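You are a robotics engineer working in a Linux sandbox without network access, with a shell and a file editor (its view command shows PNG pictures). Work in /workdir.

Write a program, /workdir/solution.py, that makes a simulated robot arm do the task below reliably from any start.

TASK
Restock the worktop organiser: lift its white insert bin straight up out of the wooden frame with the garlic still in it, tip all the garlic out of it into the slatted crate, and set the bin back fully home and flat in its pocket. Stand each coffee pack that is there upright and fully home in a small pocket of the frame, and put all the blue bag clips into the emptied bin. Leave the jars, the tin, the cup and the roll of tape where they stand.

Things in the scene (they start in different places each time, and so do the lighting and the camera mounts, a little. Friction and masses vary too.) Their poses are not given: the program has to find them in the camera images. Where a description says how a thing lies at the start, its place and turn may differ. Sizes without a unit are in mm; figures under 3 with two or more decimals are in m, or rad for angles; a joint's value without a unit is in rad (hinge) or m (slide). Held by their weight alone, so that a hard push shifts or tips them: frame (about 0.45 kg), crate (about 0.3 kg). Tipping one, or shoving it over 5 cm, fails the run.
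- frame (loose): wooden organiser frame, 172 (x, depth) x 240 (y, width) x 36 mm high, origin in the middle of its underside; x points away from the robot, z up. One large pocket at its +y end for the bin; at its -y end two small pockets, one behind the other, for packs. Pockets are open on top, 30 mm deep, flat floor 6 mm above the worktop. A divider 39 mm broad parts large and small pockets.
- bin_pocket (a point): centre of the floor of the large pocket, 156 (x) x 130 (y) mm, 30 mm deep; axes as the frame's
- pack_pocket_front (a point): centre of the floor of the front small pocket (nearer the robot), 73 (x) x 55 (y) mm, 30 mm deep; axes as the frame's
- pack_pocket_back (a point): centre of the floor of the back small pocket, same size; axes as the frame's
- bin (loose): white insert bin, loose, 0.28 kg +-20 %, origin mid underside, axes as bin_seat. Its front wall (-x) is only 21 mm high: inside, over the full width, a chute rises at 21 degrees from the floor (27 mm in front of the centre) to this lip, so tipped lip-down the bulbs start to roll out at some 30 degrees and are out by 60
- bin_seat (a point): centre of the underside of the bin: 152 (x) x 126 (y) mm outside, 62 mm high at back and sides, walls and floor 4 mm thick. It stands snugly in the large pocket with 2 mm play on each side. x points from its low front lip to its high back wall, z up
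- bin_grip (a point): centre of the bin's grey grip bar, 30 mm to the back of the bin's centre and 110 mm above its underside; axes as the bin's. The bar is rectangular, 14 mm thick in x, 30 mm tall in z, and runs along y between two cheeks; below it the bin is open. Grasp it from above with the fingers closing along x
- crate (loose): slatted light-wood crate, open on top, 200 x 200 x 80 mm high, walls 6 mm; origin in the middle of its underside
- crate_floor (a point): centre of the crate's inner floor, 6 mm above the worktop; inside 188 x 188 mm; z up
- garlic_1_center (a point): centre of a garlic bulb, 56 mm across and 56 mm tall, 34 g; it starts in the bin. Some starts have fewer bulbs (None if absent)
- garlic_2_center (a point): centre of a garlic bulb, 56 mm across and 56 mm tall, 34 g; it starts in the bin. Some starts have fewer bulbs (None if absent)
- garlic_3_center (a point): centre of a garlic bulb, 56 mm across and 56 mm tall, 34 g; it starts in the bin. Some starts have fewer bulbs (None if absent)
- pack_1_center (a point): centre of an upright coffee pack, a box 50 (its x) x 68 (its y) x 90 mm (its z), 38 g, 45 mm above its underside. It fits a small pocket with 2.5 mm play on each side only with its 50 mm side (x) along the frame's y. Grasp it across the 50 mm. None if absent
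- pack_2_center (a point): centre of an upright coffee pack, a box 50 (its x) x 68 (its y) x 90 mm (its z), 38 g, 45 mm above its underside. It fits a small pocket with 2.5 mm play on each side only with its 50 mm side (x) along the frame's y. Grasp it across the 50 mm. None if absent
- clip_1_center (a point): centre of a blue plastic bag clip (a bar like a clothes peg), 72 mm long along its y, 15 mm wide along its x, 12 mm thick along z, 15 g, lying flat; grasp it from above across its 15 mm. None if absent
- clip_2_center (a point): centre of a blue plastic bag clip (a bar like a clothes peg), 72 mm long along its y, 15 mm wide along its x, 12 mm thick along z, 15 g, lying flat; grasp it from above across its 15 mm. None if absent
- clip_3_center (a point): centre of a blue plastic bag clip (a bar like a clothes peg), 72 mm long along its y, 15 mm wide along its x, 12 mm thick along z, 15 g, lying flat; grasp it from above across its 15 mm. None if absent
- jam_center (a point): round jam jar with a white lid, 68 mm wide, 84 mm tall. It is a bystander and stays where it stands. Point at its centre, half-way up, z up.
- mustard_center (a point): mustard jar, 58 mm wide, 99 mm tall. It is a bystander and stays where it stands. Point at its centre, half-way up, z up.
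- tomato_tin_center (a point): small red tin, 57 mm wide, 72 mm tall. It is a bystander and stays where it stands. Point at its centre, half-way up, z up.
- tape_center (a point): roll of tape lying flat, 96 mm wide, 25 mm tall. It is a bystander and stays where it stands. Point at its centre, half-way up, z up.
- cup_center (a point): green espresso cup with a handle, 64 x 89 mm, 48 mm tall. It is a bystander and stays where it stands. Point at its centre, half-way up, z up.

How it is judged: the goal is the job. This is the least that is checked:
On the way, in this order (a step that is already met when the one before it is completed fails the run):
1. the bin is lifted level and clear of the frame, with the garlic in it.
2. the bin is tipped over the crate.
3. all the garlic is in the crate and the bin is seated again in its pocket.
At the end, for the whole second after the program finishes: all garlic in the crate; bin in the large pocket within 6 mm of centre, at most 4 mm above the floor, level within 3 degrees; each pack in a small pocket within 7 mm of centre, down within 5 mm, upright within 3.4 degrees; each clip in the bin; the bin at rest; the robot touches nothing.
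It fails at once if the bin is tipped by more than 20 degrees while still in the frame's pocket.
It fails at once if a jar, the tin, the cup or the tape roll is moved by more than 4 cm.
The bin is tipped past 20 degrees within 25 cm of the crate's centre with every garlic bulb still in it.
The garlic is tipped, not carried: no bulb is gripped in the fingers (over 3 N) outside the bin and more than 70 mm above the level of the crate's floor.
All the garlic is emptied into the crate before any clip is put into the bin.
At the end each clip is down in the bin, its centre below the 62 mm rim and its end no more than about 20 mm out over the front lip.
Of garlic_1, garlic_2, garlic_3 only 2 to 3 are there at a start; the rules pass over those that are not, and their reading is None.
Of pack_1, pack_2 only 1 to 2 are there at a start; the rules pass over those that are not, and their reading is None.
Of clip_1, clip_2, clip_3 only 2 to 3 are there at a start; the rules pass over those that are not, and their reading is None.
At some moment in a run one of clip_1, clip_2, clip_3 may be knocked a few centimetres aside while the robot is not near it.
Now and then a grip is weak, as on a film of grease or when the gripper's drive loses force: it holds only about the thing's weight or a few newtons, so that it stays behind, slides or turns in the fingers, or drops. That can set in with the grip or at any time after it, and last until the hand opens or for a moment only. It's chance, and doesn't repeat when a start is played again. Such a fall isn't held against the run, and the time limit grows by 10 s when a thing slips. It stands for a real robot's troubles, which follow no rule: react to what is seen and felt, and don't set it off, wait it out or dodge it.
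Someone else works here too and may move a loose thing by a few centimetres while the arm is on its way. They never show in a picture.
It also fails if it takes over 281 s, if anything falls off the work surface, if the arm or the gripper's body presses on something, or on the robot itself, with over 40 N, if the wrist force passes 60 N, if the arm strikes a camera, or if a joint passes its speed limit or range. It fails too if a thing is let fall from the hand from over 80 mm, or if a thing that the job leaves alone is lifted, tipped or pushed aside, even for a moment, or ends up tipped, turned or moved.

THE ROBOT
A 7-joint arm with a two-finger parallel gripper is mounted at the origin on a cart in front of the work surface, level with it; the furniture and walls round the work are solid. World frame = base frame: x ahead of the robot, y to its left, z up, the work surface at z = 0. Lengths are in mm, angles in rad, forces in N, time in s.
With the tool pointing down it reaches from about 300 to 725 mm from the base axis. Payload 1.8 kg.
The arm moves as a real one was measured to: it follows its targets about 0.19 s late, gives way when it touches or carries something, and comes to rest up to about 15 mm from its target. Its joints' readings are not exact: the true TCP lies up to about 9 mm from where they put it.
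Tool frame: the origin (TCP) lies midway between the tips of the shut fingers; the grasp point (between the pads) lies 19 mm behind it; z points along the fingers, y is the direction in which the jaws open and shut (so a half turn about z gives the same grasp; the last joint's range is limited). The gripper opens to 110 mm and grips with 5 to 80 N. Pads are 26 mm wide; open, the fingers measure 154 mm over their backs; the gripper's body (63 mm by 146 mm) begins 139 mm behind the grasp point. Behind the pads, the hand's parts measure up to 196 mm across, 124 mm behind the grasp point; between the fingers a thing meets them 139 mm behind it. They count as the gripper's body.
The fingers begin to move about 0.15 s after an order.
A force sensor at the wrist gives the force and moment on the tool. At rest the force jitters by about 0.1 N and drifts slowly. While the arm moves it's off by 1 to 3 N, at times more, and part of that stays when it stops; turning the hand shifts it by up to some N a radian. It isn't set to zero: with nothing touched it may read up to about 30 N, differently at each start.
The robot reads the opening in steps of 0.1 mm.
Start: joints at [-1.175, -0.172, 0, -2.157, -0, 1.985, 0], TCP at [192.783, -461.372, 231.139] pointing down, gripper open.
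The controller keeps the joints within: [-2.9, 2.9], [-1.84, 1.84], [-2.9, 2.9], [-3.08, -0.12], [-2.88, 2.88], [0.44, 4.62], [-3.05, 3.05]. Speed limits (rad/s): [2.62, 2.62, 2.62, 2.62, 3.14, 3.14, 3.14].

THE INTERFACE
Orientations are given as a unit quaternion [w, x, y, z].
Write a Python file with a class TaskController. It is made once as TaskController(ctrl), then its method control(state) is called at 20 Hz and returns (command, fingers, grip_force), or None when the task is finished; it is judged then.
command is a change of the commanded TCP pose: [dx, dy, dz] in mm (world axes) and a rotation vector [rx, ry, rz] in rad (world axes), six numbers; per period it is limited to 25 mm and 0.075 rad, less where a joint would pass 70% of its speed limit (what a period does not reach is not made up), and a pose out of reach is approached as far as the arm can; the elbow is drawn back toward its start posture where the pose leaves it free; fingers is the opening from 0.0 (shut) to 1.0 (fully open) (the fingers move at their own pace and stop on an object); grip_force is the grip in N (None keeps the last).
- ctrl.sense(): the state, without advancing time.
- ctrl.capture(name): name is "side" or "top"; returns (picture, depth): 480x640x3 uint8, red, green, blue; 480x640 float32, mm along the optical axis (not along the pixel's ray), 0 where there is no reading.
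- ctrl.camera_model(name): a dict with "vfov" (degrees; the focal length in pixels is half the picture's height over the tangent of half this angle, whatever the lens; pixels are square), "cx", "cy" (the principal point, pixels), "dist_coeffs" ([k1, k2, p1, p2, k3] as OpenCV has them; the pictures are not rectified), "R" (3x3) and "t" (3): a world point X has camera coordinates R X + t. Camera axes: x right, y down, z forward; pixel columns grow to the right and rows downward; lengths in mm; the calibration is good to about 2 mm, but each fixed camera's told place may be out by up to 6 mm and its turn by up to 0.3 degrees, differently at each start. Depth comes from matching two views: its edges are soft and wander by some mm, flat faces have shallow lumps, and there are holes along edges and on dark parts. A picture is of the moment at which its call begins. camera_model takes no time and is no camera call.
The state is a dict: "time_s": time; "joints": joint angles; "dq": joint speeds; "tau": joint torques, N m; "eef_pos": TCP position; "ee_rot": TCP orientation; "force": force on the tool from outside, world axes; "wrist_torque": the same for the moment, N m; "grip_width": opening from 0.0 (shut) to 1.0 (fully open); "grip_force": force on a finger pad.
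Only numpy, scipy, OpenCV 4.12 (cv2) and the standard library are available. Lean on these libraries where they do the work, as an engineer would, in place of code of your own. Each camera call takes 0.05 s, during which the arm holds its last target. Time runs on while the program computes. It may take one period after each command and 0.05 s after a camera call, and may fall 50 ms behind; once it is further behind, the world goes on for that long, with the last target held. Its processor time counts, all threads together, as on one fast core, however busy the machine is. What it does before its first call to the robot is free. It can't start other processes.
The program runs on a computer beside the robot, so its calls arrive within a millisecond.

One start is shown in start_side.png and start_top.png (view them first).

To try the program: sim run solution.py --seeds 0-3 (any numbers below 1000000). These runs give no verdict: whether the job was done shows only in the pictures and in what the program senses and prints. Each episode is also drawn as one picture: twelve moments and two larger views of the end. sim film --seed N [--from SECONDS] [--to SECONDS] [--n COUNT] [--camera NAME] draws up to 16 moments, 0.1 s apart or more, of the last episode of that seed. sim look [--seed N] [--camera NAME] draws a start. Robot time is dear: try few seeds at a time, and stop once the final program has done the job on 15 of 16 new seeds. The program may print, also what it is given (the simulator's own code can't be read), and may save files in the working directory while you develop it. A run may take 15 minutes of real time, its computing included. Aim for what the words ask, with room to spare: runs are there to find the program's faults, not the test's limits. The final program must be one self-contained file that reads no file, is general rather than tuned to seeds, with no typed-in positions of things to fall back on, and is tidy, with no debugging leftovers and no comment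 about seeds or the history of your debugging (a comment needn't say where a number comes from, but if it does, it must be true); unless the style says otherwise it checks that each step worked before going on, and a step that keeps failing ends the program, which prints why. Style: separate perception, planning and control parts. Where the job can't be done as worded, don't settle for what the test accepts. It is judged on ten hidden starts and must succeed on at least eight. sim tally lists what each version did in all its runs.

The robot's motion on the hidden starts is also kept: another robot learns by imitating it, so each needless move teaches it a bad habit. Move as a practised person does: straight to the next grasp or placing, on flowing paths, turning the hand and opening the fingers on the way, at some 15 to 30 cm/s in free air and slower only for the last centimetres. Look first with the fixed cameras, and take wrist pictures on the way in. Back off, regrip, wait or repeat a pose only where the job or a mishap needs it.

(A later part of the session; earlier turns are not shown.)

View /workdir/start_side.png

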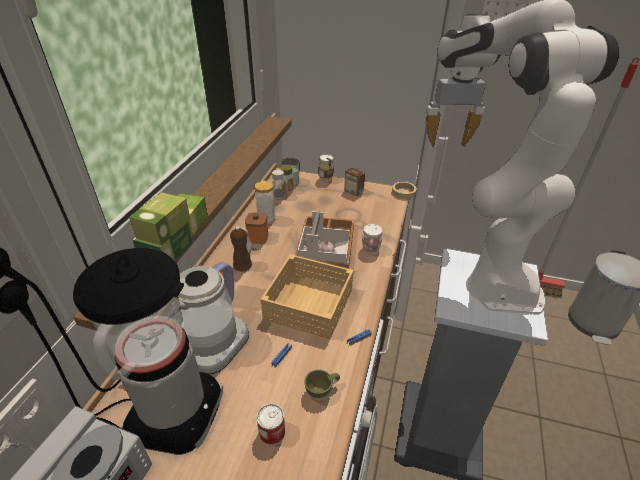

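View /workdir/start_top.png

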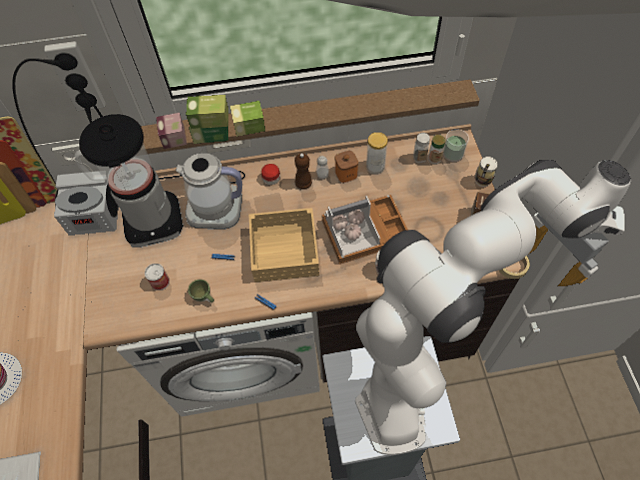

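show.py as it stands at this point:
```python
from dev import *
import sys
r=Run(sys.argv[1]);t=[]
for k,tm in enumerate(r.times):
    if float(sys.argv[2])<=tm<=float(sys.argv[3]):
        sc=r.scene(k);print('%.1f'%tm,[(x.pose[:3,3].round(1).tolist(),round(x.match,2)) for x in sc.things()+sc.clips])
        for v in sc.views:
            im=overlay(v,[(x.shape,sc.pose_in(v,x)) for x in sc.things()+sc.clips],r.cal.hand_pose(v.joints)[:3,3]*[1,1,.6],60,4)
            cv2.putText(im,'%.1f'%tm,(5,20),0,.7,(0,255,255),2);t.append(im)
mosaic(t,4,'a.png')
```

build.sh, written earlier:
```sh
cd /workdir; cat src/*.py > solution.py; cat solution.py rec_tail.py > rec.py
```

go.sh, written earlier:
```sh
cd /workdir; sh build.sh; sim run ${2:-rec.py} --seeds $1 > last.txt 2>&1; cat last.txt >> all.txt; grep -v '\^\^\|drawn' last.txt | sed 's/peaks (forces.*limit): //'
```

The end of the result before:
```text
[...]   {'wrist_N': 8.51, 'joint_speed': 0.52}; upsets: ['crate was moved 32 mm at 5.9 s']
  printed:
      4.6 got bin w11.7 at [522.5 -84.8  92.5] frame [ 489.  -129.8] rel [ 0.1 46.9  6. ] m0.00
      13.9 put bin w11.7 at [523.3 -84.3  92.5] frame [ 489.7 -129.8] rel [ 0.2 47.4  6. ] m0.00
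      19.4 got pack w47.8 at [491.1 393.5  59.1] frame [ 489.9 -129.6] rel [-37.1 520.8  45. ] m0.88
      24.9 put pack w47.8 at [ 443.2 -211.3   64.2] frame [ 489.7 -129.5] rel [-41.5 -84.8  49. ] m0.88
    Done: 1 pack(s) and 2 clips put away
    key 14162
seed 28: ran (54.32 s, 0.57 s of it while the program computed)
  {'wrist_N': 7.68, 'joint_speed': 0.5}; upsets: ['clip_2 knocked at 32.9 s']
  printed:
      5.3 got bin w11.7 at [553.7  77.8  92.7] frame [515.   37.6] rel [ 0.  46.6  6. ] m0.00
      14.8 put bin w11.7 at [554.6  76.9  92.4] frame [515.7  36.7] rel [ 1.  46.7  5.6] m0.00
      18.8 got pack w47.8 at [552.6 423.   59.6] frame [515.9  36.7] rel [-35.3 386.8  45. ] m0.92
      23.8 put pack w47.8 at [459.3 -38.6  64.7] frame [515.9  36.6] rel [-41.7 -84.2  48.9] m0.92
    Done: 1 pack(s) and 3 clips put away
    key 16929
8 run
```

```bash
cd /workdir && cat > inj_tail.py <<'E'

_Rec = TaskController
class TaskController(_Rec):
    def __init__(s, ctrl):
        super().__init__(ctrl); rng = np.random.default_rng(int(ctrl.camera_model('top')['t'][0] * 100)); s.delay = rng.uniform(*DELAY); s.t0 = None; s.w = None
    def control(s, st):
        out = super().control(st); h = s.job.do.held; t = st['time_s']
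        if out is None: return out
        if s.t0 is None and h and h.shape is KIND: s.t0 = t + s.delay
        if s.t0 is not None and s.t0 < t < s.t0 + .55:
            if s.w is None: s.w = st['grip_width'] + GAP / 110; print('  INJECT %.1f (+%.1f)' % (t, s.delay), s.arm.pose[:3, 3])
            return out[0], s.w, out[2]
        return out
E
cat > inj.sh <<'E'
cd /workdir; sh build.sh; (cat rec.py; echo; echo "KIND, DELAY, GAP = $2, ($3), ${4:-5}"; cat inj_tail.py) > inj.py; sh go.sh $1 inj.py
E
rm data/r*; sh inj.sh 30-37 PACK 0.7,3.0 | grep -v 'clip w\|bin w'
```

```text
seed 30: ran (40.71 s, 0.91 s of it while the program computed)
  {'wrist_N': 12.91, 'joint_speed': 0.58}
  printed:
      19.1 got pack w47.8 at [463.6 253.5  59.2] frame [561.7  65.2] rel [-90.7 191.3  45. ] m0.93
      INJECT 19.8 (+0.7) [469.4 238.1 101.2]
    Mishap at 20.6 s: it slipped out of the fingers
      20.7 put pack w27.0 at [502.4  72.3 155.8] frame [561.6  65.4] rel [-72.3   7.6 160.4] m0.93
      27.0 got pack w65.1 at [466.7 277.3  18.1] frame [561.6  65.1] rel [-88.4 213.4  26.8] m0.85
      29.8 put pack w65.1 at [475.5 403.6  47.8] frame [561.7  65.2] rel [-75.1 330.   45.8] m0.85
    Mishap at 32.6 s: the fingers met something on the way down
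    Mishap at 34.8 s: the fingers met something on the way down
    Mishap at 37.0 s: the fingers met something on the way down
    Mishap at 39.2 s: the fingers met something on the way down
    Stopped: a step failed 5 times running: the fingers met something on the way down
    key 15548
seed 31: ran (52.8 s, 0.55 s of it while the program computed)
  {'wrist_N': 7.55, 'joint_speed': 0.55}; upsets: ['crate was moved 18 mm at 6.8 s', 'clip_3 knocked at 36.8 s']
  printed:
      19.9 got pack w47.9 at [476.5 446.6  58.7] frame [ 605.3 -100.2] rel [-135.4  544.4   45. ] m0.91
    Mishap at 19.9 s: the grip gave way
      20.6 put pack w49.4 at [476.2 446.5  59. ] frame [ 605.3 -100.2] rel [-135.7  544.4   45.2] m0.91
      INJECT 20.9 (+1.0) [477.8 445.   57.9]
      21.1 got pack w47.9 at [477.3 445.6  57.9] frame [ 605.3 -100.2] rel [-135.7  544.4   45.2] m0.91
    Mishap at 21.1 s: the grip gave way
      21.6 put pack w57.8 at [477.8 444.8  57.7] frame [ 605.3 -100.2] rel [-133.9  543.3   45. ] m0.91
      21.8 got pack w47.9 at [478.  444.6  57.6] frame [ 605.3 -100.2] rel [-133.9  543.3   45. ] m0.91
      27.6 put pack w47.9 at [ 564.4 -183.3   63.2] frame [ 605.2 -100. ] rel [-39.4 -83.6  51.6] m0.91
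    Mishap at 40.8 s: it slipped out of the fingers
    Done: 1 pack(s) and 2 clips put away
    key 16625
seed 32: ran (96.89 s, 0.59 s of it while the program computed)
  {'wrist_N': 13.51, 'joint_speed': 0.53}; upsets: ['clip_3 knocked at 23.8 s']
  printed:
      18.8 got pack w47.9 at [ 569.9 -287.2   59.7] frame [554.4 -71.3] rel [  31.3 -214.    45. ] m0.82
      INJECT 20.6 (+1.8) [ 506.9 -152.1  112.9]
    DBG contact [0.5 1.1] [-0.1 -0.1  3.2] [ 507.3 -155.7   98.4]
    DBG contact [0.7 1.2] [-1.6  0.2  3.5] [ 508.2 -158.3   97.8]
    DBG contact [0.9 1.3] [-1.8  0.2  3.3] [ 508.5 -161.4   97.2]
    DBG contact [0.6 1.3] [-1.8  0.5  2.9] [ 509.2 -164.4   96.5]
    It stopped 30 mm above the pocket's floor; lifting it to look again
    DBG contact [-0.3  0.3] [-0.6 -0.4  3.5] [ 507.8 -152.1   99.6]
    DBG contact [-0.8  0.1] [-1.6 -1.3  4.2] [ 511.8 -150.5  100.1]
    DBG contact [-0.5  0.1] [-1.6 -1.8  4.3] [ 513.3 -148.9  100.3]
    DBG contact [-1.1  0.4] [-1.4 -1.7  4.2] [ 515.2 -146.9  100.4]
    DBG contact [-1.4  0.6] [-1.3 -1.6  4.1] [ 517.3 -144.5  100.6]
    DBG contact [-0.2  0.1] [-1.5 -1.8  4.4] [ 519.5 -142.   100.7]
    DBG contact [-0.6  0.4] [-1.4 -1.7  4.4] [ 521.7 -139.5  100.9]
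    DBG contact [-1.1  0.7] [-1.3 -1.4  4.6] [ 524.4 -137.   101. ]
    DBG contact [-0.4  0.3] [-1.5 -1.6  4.5] [ 527.1 -134.3  101.1]
    It stopped 36 mm above the pocket's floor; lifting it to look again
    DBG contact [1.3 1.2] [-0.2 -0.6  2.6] [ 527.  -141.    99.2]
    DBG contact [1.8 1.9] [-1.2  0.1  2.7] [ 528.9 -143.    98.9]
    DBG contact [2.4 2.2] [-1.6  0.3  2.8] [ 529.7 -144.8   98.6]
    DBG contact [2.1 1.5] [-1.7  0.2  2.7] [ 530.8 -147.    98.1]
    DBG contact [2.5 2.4] [-1.5  0.2  2.1] [ 531.5 -149.4   97.6]
    DBG contact [2.5 2.7] [-1.4  0.3  2. ] [ 533.1 -152.    97.1]
    It stopped 31 mm above the pocket's floor; lifting it to look again
    Mishap at 37.9 s: it does not go into its pocket
    DBG contact [0.3 1.4] [-0.3  0.3  4.9] [ 531.5 -142.1  104.7]
    It stopped 19 mm above the pocket's floor; lifting it to look again
    DBG contact [-0.3  1.7] [-0.4 -0.4  5.9] [ 531.7 -142.2  104.5]
    It stopped 21 mm above the pocket's floor; lifting it to look again
    DBG contact [-0.5  0.9] [-0.5 -0.3  5.3] [ 532.  -141.8  104.5]
    It stopped 22 mm above the pocket's floor; lifting it to look again
    Mishap at 49.9 s: it does not go into its pocket
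    DBG contact [0.9 1.8] [-0.2 -0.2  2.6] [ 532.  -141.5  103.6]
    It stopped 23 mm above the pocket's floor; lifting it to look again
    DBG contact [-0.4  1.5] [-0.6  0.2  5.5] [ 532.1 -142.3  104.5]
    It stopped 23 mm above the pocket's floor; lifting it to look again
    DBG contact [ 0.  -0.4] [-0.4 -0.4  3.7] [ 533.9 -143.4   99.5]
    DBG contact [ 0.2 -0.6] [-0.  -0.1  3.1] [ 533.8 -143.5   99.5]
    DBG contact [ 0.8 -1.7] [ 0.1 -0.2  2.4] [ 533.4 -144.3   99.4]
    DBG contact [ 0.8 -0.6] [ 0.4 -0.2  2.4] [ 532.6 -145.6   99.1]
    DBG contact [-0.  -0.3] [-0.5 -0.2  3.4] [ 531.1 -148.3   98.5]
    DBG contact [ 0.2 -1.6] [ 0.5 -0.4  2.9] [ 530.5 -148.5   98.3]
    DBG contact [ 0.4 -1.7] [ 0.9 -0.3  2.8] [ 530.  -148.8   98.2]
    DBG contact [ 0.4 -2.5] [ 1.  -0.1  2.6] [ 529.7 -149.    98.2]
    It stopped 20 mm above the pocket's floor; lifting it to look again
    Mishap at 66.0 s: it does not go into its pocket
    DBG contact [-0.1  1.5] [-0.1  0.   5. ] [ 531.7 -141.9  104.7]
    It stopped 24 mm above the pocket's floor; lifting it to look again
    DBG contact [-0.5  0. ] [-0.4 -0.4  3.4] [ 533.4 -143.1   99.9]
    DBG contact [-1.6  0. ] [-0.6 -0.7  3.2] [ 534.6 -142.4  100.1]
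    DBG contact [-1.  -0.1] [-0.6 -1.1  3. ] [ 535.9 -141.2  100.4]
    DBG contact [-1.3 -0.2] [-0.7 -1.4  2.9] [ 536.3 -140.1  100.7]
    DBG contact [-1.5 -0.1] [-1.  -1.8  3.8] [ 536.3 -139.4  100.9]
    DBG contact [-1.  -0.5] [-1.4 -2.1  4.3] [ 536.4 -138.6  101. ]
    DBG contact [-1.3 -0.1] [-0.9 -2.   3.9] [ 536.3 -137.4  101.3]
    DBG contact [-1.3 -0.2] [-1.1 -2.   4. ] [ 536.5 -136.1  101.5]
    DBG contact [-1.4  0.2] [-0.9 -2.   3.9] [ 536.9 -134.4  101.8]
    It stopped 25 mm above the pocket's floor; lifting it to look again
    DBG contact [1.9 0.1] [-0.4 -0.8  3.5] [ 534.  -142.2   99.8]
    DBG contact [ 2.1 -0.3] [-0.4 -0.6  2.9] [ 536.2 -145.1   99.2]
    DBG contact [2.1 1.1] [-0.1 -0.2  2.2] [ 537.3 -147.8   98.7]
    DBG contact [2.2 0.8] [-1.  -0.1  2.8] [ 538.1 -150.1   98.4]
    DBG contact [2.4 1.2] [-1.1 -0.1  2.5] [ 538.3 -152.5   97.9]
    It stopped 20 mm above the pocket's floor; lifting it to look again
    Mishap at 84.3 s: it does not go into its pocket
    DBG contact [-0.1  1.1] [-0.6 -0.4  5. ] [ 533.2 -140.8  104.5]
    It stopped 24 mm above the pocket's floor; lifting it to look again
    DBG contact [-0.1  1.9] [ 0.2 -0.2  3. ] [ 531.9 -140.2  103.3]
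    It stopped 24 mm above the pocket's floor; lifting it to look again
    DBG contact [0.5 1.8] [-0.4  0.1  5. ] [ 532.2 -140.4  104.5]
    It stopped 23 mm above the pocket's floor; lifting it to look again
    Mishap at 95.4 s: it does not go into its pocket
    Stopped: a step failed 5 times running: it does not go into its pocket
    key 17528
seed 33: ran (41.7 s, 0.95 s of it while the program computed)
  {'wrist_N': 17.19, 'joint_speed': 0.67}; upsets: ['crate was moved 18 mm at 6.5 s']
  printed:
      19.1 got pack w47.8 at [530.2 397.6  58.7] frame [ 494.6 -259.5] rel [-28.2 657.2  45. ] m0.93
      INJECT 20.3 (+1.1) [530.5 300.8 131.2]
    Mishap at 21.1 s: it slipped out of the fingers
      21.1 put pack w27.0 at [505.8 111.2 179.4] frame [ 494.6 -259.5] rel [-25.  369.9 165.7] m0.93
      27.3 got pack w68.2 at [442.2 211.3  16.3] frame [ 494.7 -259.6] rel [-95.3 462.2  25.4] m0.76
      30.0 put pack w67.6 at [426.9  89.4  48.6] frame [ 494.7 -259.8] rel [-90.3 346.3  39.5] m0.76
    Mishap at 32.7 s: the fingers met something on the way down
    Mishap at 35.0 s: the fingers met something on the way down
    Mishap at 37.3 s: the fingers met something on the way down
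    Mishap at 40.2 s: the fingers closed to 68 mm instead of 50 mm
    Stopped: a step failed 5 times running: the fingers closed to 68 mm instead of 50 mm
    key 16379
seed 34: ran (72.39 s, 0.99 s of it while the program computed)
  {'wrist_N': 6.66, 'joint_speed': 0.5}
  printed:
      19.2 got pack w47.8 at [438.9 462.7  59.6] frame [565.1 138.3] rel [-106.8  331.6   45. ] m0.93
      INJECT 22.1 (+2.8) [528.   52.1 118.3]
    Mishap at 22.8 s: it slipped out of the fingers
      22.9 put pack w27.0 at [528.9  51.7 102. ] frame [565.1 138.5] rel [-41.3 -84.5  87.1] m0.93
      28.8 got pack w47.8 at [ 352.1 -292.8   59. ] frame [565.2 138.6] rel [-238.4 -418.2   45. ] m0.88
      34.1 put pack w48.0 at [611.6  56.   63.2] frame [565.1 138.7] rel [ 41.5 -85.4  50.2] m0.88
    Mishap at 38.0 s: the grip gave way
    Mishap at 49.2 s: the grip gave way
    Mishap at 52.3 s: the clip is no longer there
    Done: 2 pack(s) and 3 clips put away
    key 16580
seed 35: ran (56.61 s, 0.86 s of it while the program computed)
  {'wrist_N': 6.76, 'joint_speed': 0.49}; upsets: ['crate was moved 22 mm at 5.9 s']
  printed:
    DBG contact [-1.   0.1] [0.  0.6 6.2] [ 550.7 -205.8  121. ]
      19.7 got pack w47.8 at [397.4 304.7  58.4] frame [ 529.2 -255.7] rel [-29.5 574.9  45. ] m0.80
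      INJECT 20.5 (+0.8) [410.3 261.   95.5]
    Mishap at 21.2 s: it slipped out of the fingers
      21.3 put pack w41.4 at [435.   93.1 146.6] frame [ 529.2 -255.7] rel [-30.7 360.1 133.2] m0.80
      26.1 got pack w47.8 at [417.9 191.   57.9] frame [ 529.2 -255.7] rel [-29.8 458.8  44.3] m0.80
    DBG contact [-1.8 -0.8] [-0.7 -0.2  6.9] [ 504.8 -345.    93.5]
      33.1 put pack w47.8 at [ 506.2 -345.5   64. ] frame [ 529.6 -255.7] rel [-39.4 -84.2  50. ] m0.80
    Done: 1 pack(s) and 2 clips put away
    key 16325
seed 36: ran (50.38 s, 0.93 s of it while the program computed)
  {'wrist_N': 7.29, 'joint_speed': 0.49}
  printed:
      21.1 got pack w47.8 at [ 516.3 -324.9   58.8] frame [610.1 191.5] rel [ -75.2 -519.6   45. ] m0.85
      INJECT 23.1 (+2.0) [546.7 -51.3 167.2]
    Mishap at 24.0 s: it slipped out of the fingers
      24.1 put pack w1.2 at [562.4 104.8 119. ] frame [610.1 191.6] rel [-28.8 -88.6 118.4] m0.85
      28.8 got pack w47.8 at [596.   28.8  59.6] frame [610.1 191.7] rel [  -8.5 -163.2   45. ] m0.88
      32.4 put pack w47.8 at [565.3 108.6  65.2] frame [610.2 191.7] rel [-41.9 -84.6  50.8] m0.88
    Done: 1 pack(s) and 2 clips put away
    key 16735
seed 37: ran (32.68 s, 0.73 s of it while the program computed)
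  {'wrist_N': 14.35, 'joint_speed': 0.52}
  printed:
      17.4 got pack w47.8 at [ 476.7 -368.9   59.5] frame [ 485.2 -176.7] rel [ -24.3 -191.8   45. ] m0.93
      INJECT 19.2 (+1.8) [ 450.1 -262.6  110.1]
    Mishap at 20.0 s: it slipped out of the fingers
      20.0 put pack w27.0 at [ 450.  -264.8   99.3] frame [ 485.4 -176.6] rel [-41.7 -85.2  84.3] m0.93
    Mishap at 24.7 s: the fingers met something on the way down
    Mishap at 26.9 s: the fingers met something on the way down
    Mishap at 29.1 s: the fingers met something on the way down
    Mishap at 31.3 s: the fingers met something on the way down
    Stopped: a step failed 5 times running: the fingers met something on the way down
    key 17078
8 run
```

```bash
cd /workdir && python ends.py; cat ends.py; ls pics | tail -5; sim film --seed 30 --from 25 --to 33 --n 12
```

View /workdir/a.png

```text
import cv2,re,numpy as np,sys
t=[]
for s,f in re.findall(r'seed (\d+) drawn, picture: (\S+)',open('last.txt').read()):
    im=cv2.imread(f);e=im[-450:];a=np.hstack([e[150:340,110:510],cv2.resize(e[150:400,780:1020],None,fx=.76,fy=.76,interpolation=cv2.INTER_AREA)])
    a=cv2.resize(a,None,fx=1.7,fy=1.7,interpolation=cv2.INTER_CUBIC);cv2.putText(a,s,(5,25),0,.9,(0,255,255),2);t.append(a)
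if len(t)%2:t.append(t[0]*0)
for n,o in(('a',0),('b',8)):
    if t[o:]:cv2.imwrite(n+'.png',np.vstack([np.hstack(t[i:i+2]) for i in range(o,min(len(t),o+8),2)]))
film_67_36.png
film_67_37.png
film_9_4.png
look_1.png
part_0_0.png
picture: /workdir/pics/part_1_30.png
```

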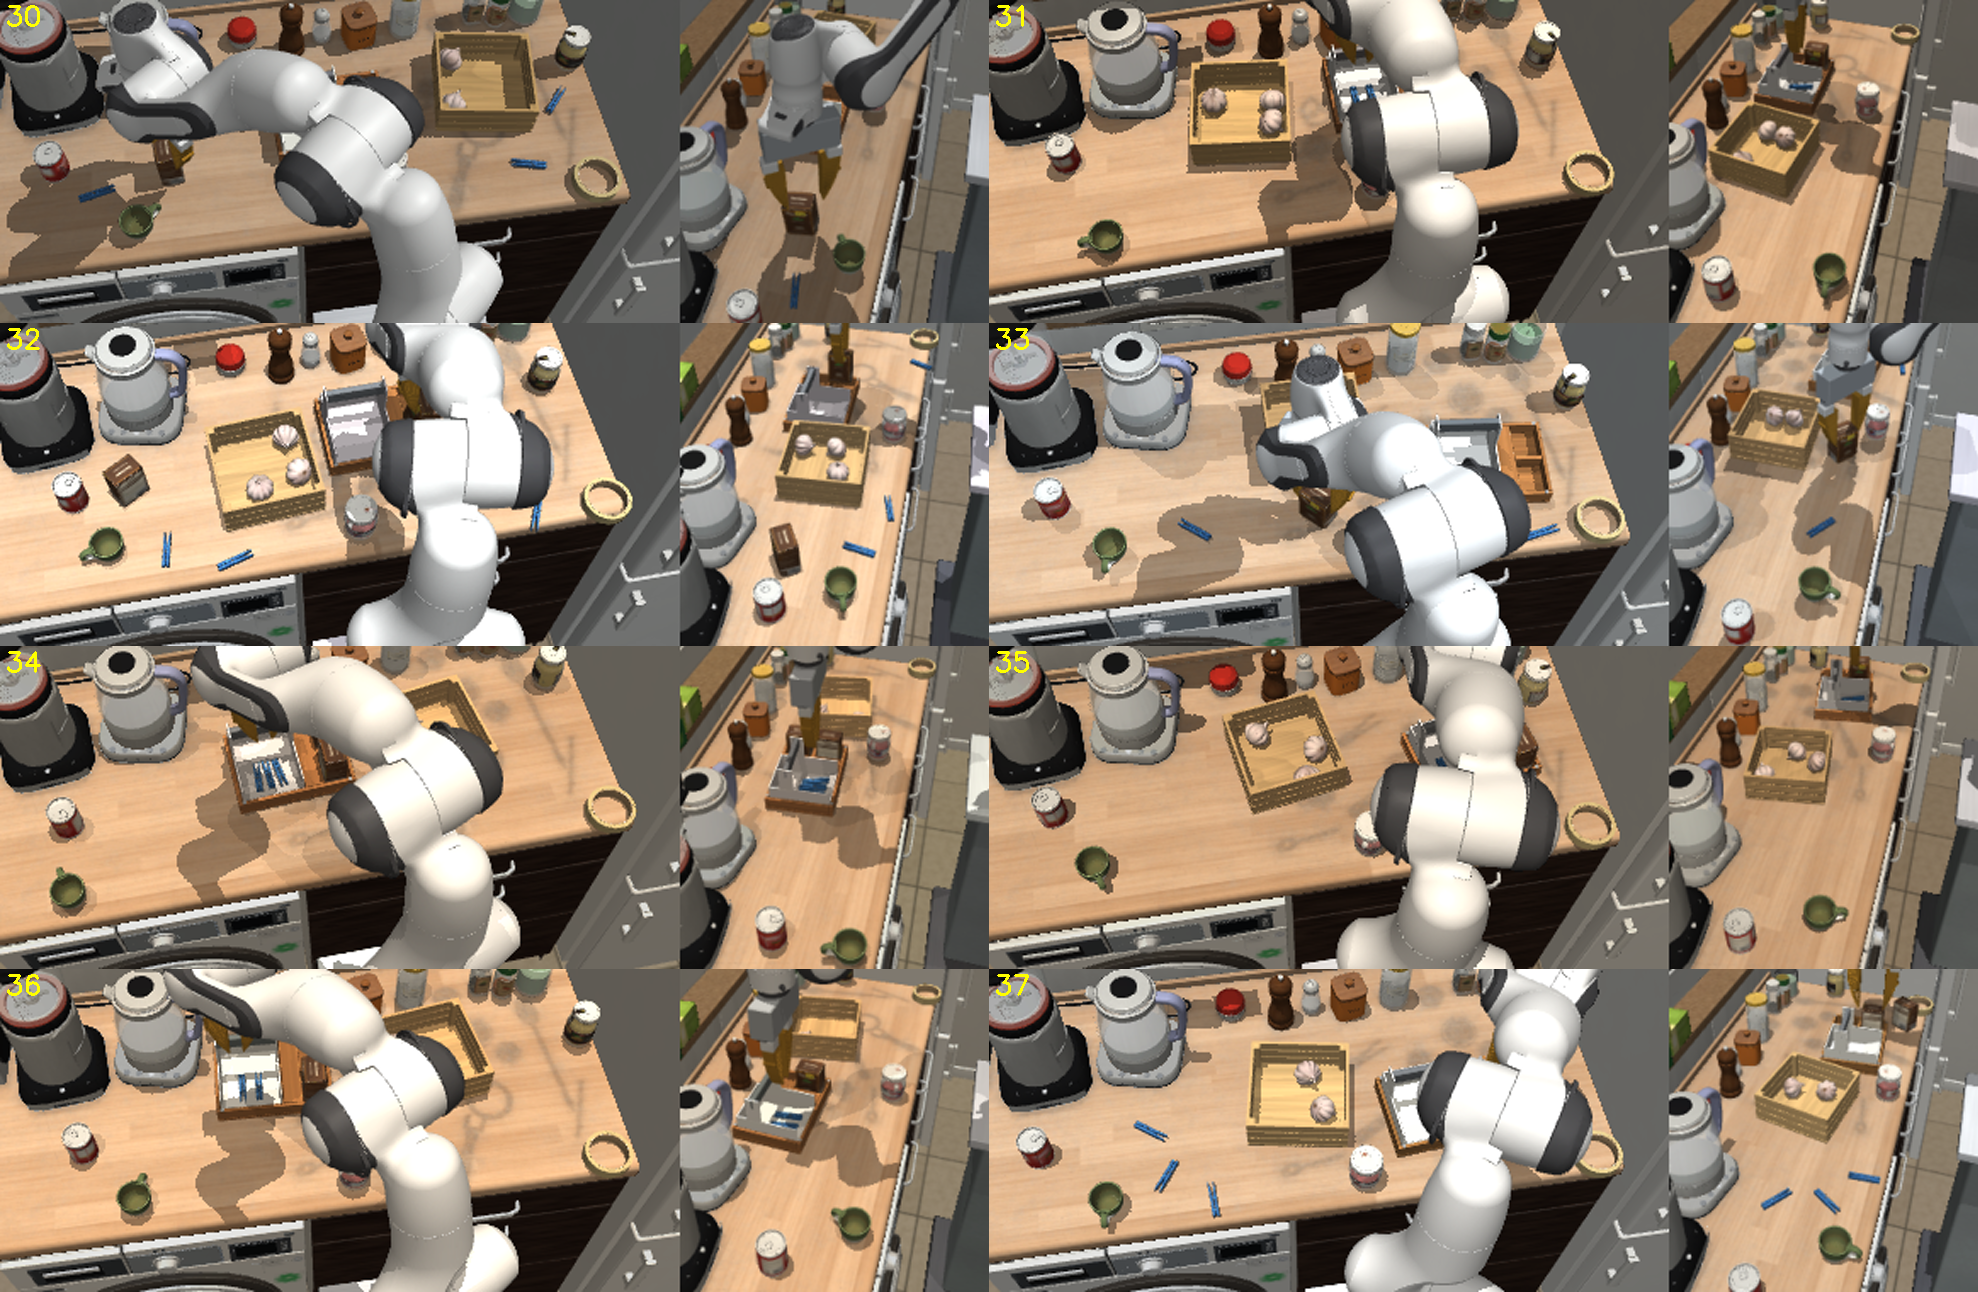

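```bash
cd /workdir && python show.py 15548 22 33; cp a.png b.png; python show.py 16379 22 33; cp a.png c.png; python show.py 17528 19 28; cp a.png d.png; python show.py 17078 19 27
```

View /workdir/b.png

View /workdir/d.png

View /workdir/a.png

```text
22.7 [([561.6, 65.3, 0.0], 0.8), ([559.9, 112.4, 6.0], 0.0), ([587.9, -266.6, -0.0], 0.61), ([464.8, 274.9, 26.4], 0.0), ([397.5, -324.2, 6.0], 1), ([452.6, 551.1, 6.0], 1), ([542.0, -420.4, 6.0], 1)]
24.3 [([561.6, 65.4, 0.0], 0.76), ([559.8, 112.4, 6.0], 0.0), ([587.9, -266.6, -0.0], 0.6), ([465.0, 275.0, 26.7], 0.69), ([397.9, -323.0, 6.0], 1), ([452.3, 551.2, 6.0], 1), ([542.0, -420.4, 6.0], 1)]
25.1 [([561.6, 65.1, 0.0], 0.77), ([559.7, 112.1, 6.0], 0.0), ([587.9, -266.6, -0.0], 0.6), ([465.0, 275.0, 26.8], 0.85), ([452.2, 552.1, 6.0], 1), ([398.4, -321.9, 6.0], 1), ([542.0, -420.4, 6.0], 1)]
28.3 [([561.6, 65.1, 0.0], 0.69), ([559.7, 112.2, 6.0], 0.0), ([587.9, -266.5, -0.0], 0.63), ([482.6, 325.9, 88.1], 0.85), ([452.4, 551.3, 6.0], 1), ([398.5, -321.8, 6.0], 1), ([542.0, -420.3, 6.0], 1)]
29.1 [([561.7, 65.2, 0.0], 0.68), ([559.8, 112.3, 6.0], 0.0), ([588.0, -266.6, -0.0], 0.68), ([472.9, 376.8, 85.2], 0.85), ([397.9, -323.0, 6.0], 1), ([452.6, 550.5, 6.0], 1), ([542.0, -420.3, 6.0], 1)]
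30.8 [([561.7, 65.2, 0.0], 0.68), ([559.8, 112.2, 6.0], 0.0), ([588.0, -266.6, -0.0], 0.68), ([473.9, 392.1, 45.0], 0.34), ([397.9, -323.0, 6.0], 1), ([452.4, 551.0, 6.0], 1), ([542.0, -420.4, 6.0], 1)]
31.6 [([561.6, 65.2, 0.0], 0.75), ([559.8, 112.2, 6.0], 0.0), ([588.0, -266.6, -0.0], 0.65), ([473.9, 392.1, 45.0], 0.3), ([397.9, -322.9, 6.0], 1), ([452.5, 551.1, 6.0], 1), ([542.0, -420.4, 6.0], 1)]
32.4 [([561.5, 65.3, 0.0], 0.76), ([559.8, 112.3, 6.0], 0.0), ([588.1, -266.6, -0.0], 0.65), ([473.9, 392.1, 45.0], 0.3), ([452.3, 551.2, 6.0], 1), ([398.5, -321.9, 6.0], 1), ([542.1, -420.4, 6.0], 1)]
23.1 [([494.6, -259.5, -0.0], 0.82), ([499.2, -212.7, 6.0], 0.0), ([613.8, 79.9, -0.0], 0.72), ([445.5, 209.6, 25.7], 0.0), ([330.0, -332.9, 6.0], 1), ([427.4, 342.6, 6.0], 1)]
24.6 [([494.7, -259.5, -0.0], 0.85), ([499.2, -212.9, 6.0], 0.0), ([613.9, 79.8, -0.0], 0.75), ([445.2, 209.7, 25.5], 0.82), ([330.9, -335.8, 6.0], 1), ([427.1, 342.1, 6.0], 1)]
25.4 [([494.7, -259.6, -0.0], 0.86), ([499.2, -213.0, 6.0], 0.0), ([613.9, 79.6, -0.0], 0.77), ([445.3, 209.7, 25.4], 0.76), ([427.1, 341.5, 6.0], 1), ([331.0, -335.8, 6.0], 1)]
28.6 [([494.7, -259.7, -0.0], 0.8), ([499.2, -213.0, 6.0], 0.0), ([613.9, 79.5, -0.0], 0.77), ([450.3, 183.2, 95.5], 0.76), ([427.1, 341.9, 6.0], 1)]
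29.4 [([494.7, -259.8, -0.0], 0.88), ([499.2, -213.1, 6.0], 0.0), ([613.9, 79.5, -0.0], 0.71), ([423.4, 131.8, 109.8], 0.76), ([331.0, -336.1, 6.0], 1), ([427.2, 341.8, 6.0], 1)]
31.0 [([494.8, -259.8, -0.0], 0.85), ([499.3, -213.1, 6.0], 0.0), ([614.0, 79.5, -0.0], 0.7), ([438.8, 93.8, 45.0], 0.38), ([330.8, -334.7, 6.0], 1), ([427.4, 342.2, 6.0], 1)]
31.8 [([494.8, -259.9, -0.0], 0.85), ([499.3, -213.2, 6.0], 0.0), ([614.0, 79.5, -0.0], 0.7), ([438.8, 93.8, 45.0], 0.31), ([331.1, -336.2, 6.0], 1), ([427.5, 342.1, 6.0], 1)]
32.6 [([494.8, -259.9, -0.0], 0.86), ([499.3, -213.3, 6.0], 0.0), ([614.0, 79.5, -0.0], 0.71), ([438.8, 93.8, 45.0], 0.31), ([331.0, -336.3, 6.0], 1), ([427.2, 341.8, 6.0], 1)]
20.2 [([554.4, -71.4, 0.0], 0.74), ([557.6, -24.8, 6.0], 0.0), ([505.7, 194.1, 0.0], 0.68), ([524.3, 467.8, 45.0], 0.89), ([515.8, -159.6, 107.2], 0.82), ([332.6, 278.5, 6.0], 1), ([357.1, -339.2, 6.0], 1), ([379.0, 406.6, 6.0], 1)]
24.9 [([556.0, -71.2, 0.0], 0.78), ([558.8, -24.7, 6.0], 0.0), ([505.8, 194.1, 0.0], 0.69), ([524.3, 467.8, 45.0], 0.9), ([514.0, -166.3, 92.6], 0.82), ([332.6, 278.5, 6.0], 1), ([379.0, 406.5, 6.0], 1), ([321.6, -325.4, 6.0], np.float64(0.98))]
22.1 [([485.5, -176.7, -0.0], 0.71), ([481.7, -129.8, 6.0], 0.0), ([543.0, 111.6, 0.0], 0.73), ([363.7, -339.6, 45.0], 0.91), ([463.5, -267.9, 44.9], 0.0), ([350.0, 307.2, 6.0], 1), ([415.8, 393.1, 6.0], 1), ([521.4, 419.4, 6.0], 1)]
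23.3 [([485.5, -176.7, -0.0], 0.7), ([481.7, -129.8, 6.0], 0.0), ([543.0, 111.6, 0.0], 0.73), ([363.8, -339.6, 45.0], 0.93), ([463.4, -268.1, 45.0], 0.69), ([350.0, 307.2, 6.0], 1), ([415.7, 393.1, 6.0], 1), ([521.4, 419.3, 6.0], 1)]
24.1 [([485.3, -176.7, -0.0], 0.75), ([481.6, -129.8, 6.0], 0.0), ([543.0, 111.6, 0.0], 0.74), ([363.8, -339.6, 45.0], 0.89), ([463.5, -268.1, 45.0], 0.68), ([350.0, 307.2, 6.0], 1), ([415.7, 393.2, 6.0], 1), ([521.4, 419.3, 6.0], 1)]
25.8 [([485.2, -176.7, -0.0], 0.77), ([481.5, -129.9, 6.0], 0.0), ([543.0, 111.6, 0.0], 0.74), ([363.8, -339.6, 45.0], 0.86), ([463.8, -268.0, 45.1], 0.64), ([350.0, 307.2, 6.0], 1), ([415.3, 393.4, 6.0], 1), ([521.4, 419.3, 6.0], 1)]
26.3 [([485.3, -176.7, -0.0], 0.77), ([481.6, -129.9, 6.0], 0.0), ([543.1, 111.6, 0.0], 0.73), ([363.9, -339.6, 45.0], 0.86), ([464.0, -268.0, 45.1], 0.65), ([350.0, 307.2, 6.0], 1), ([415.8, 393.1, 6.0], 1), ([521.5, 419.3, 6.0], 1)]
```

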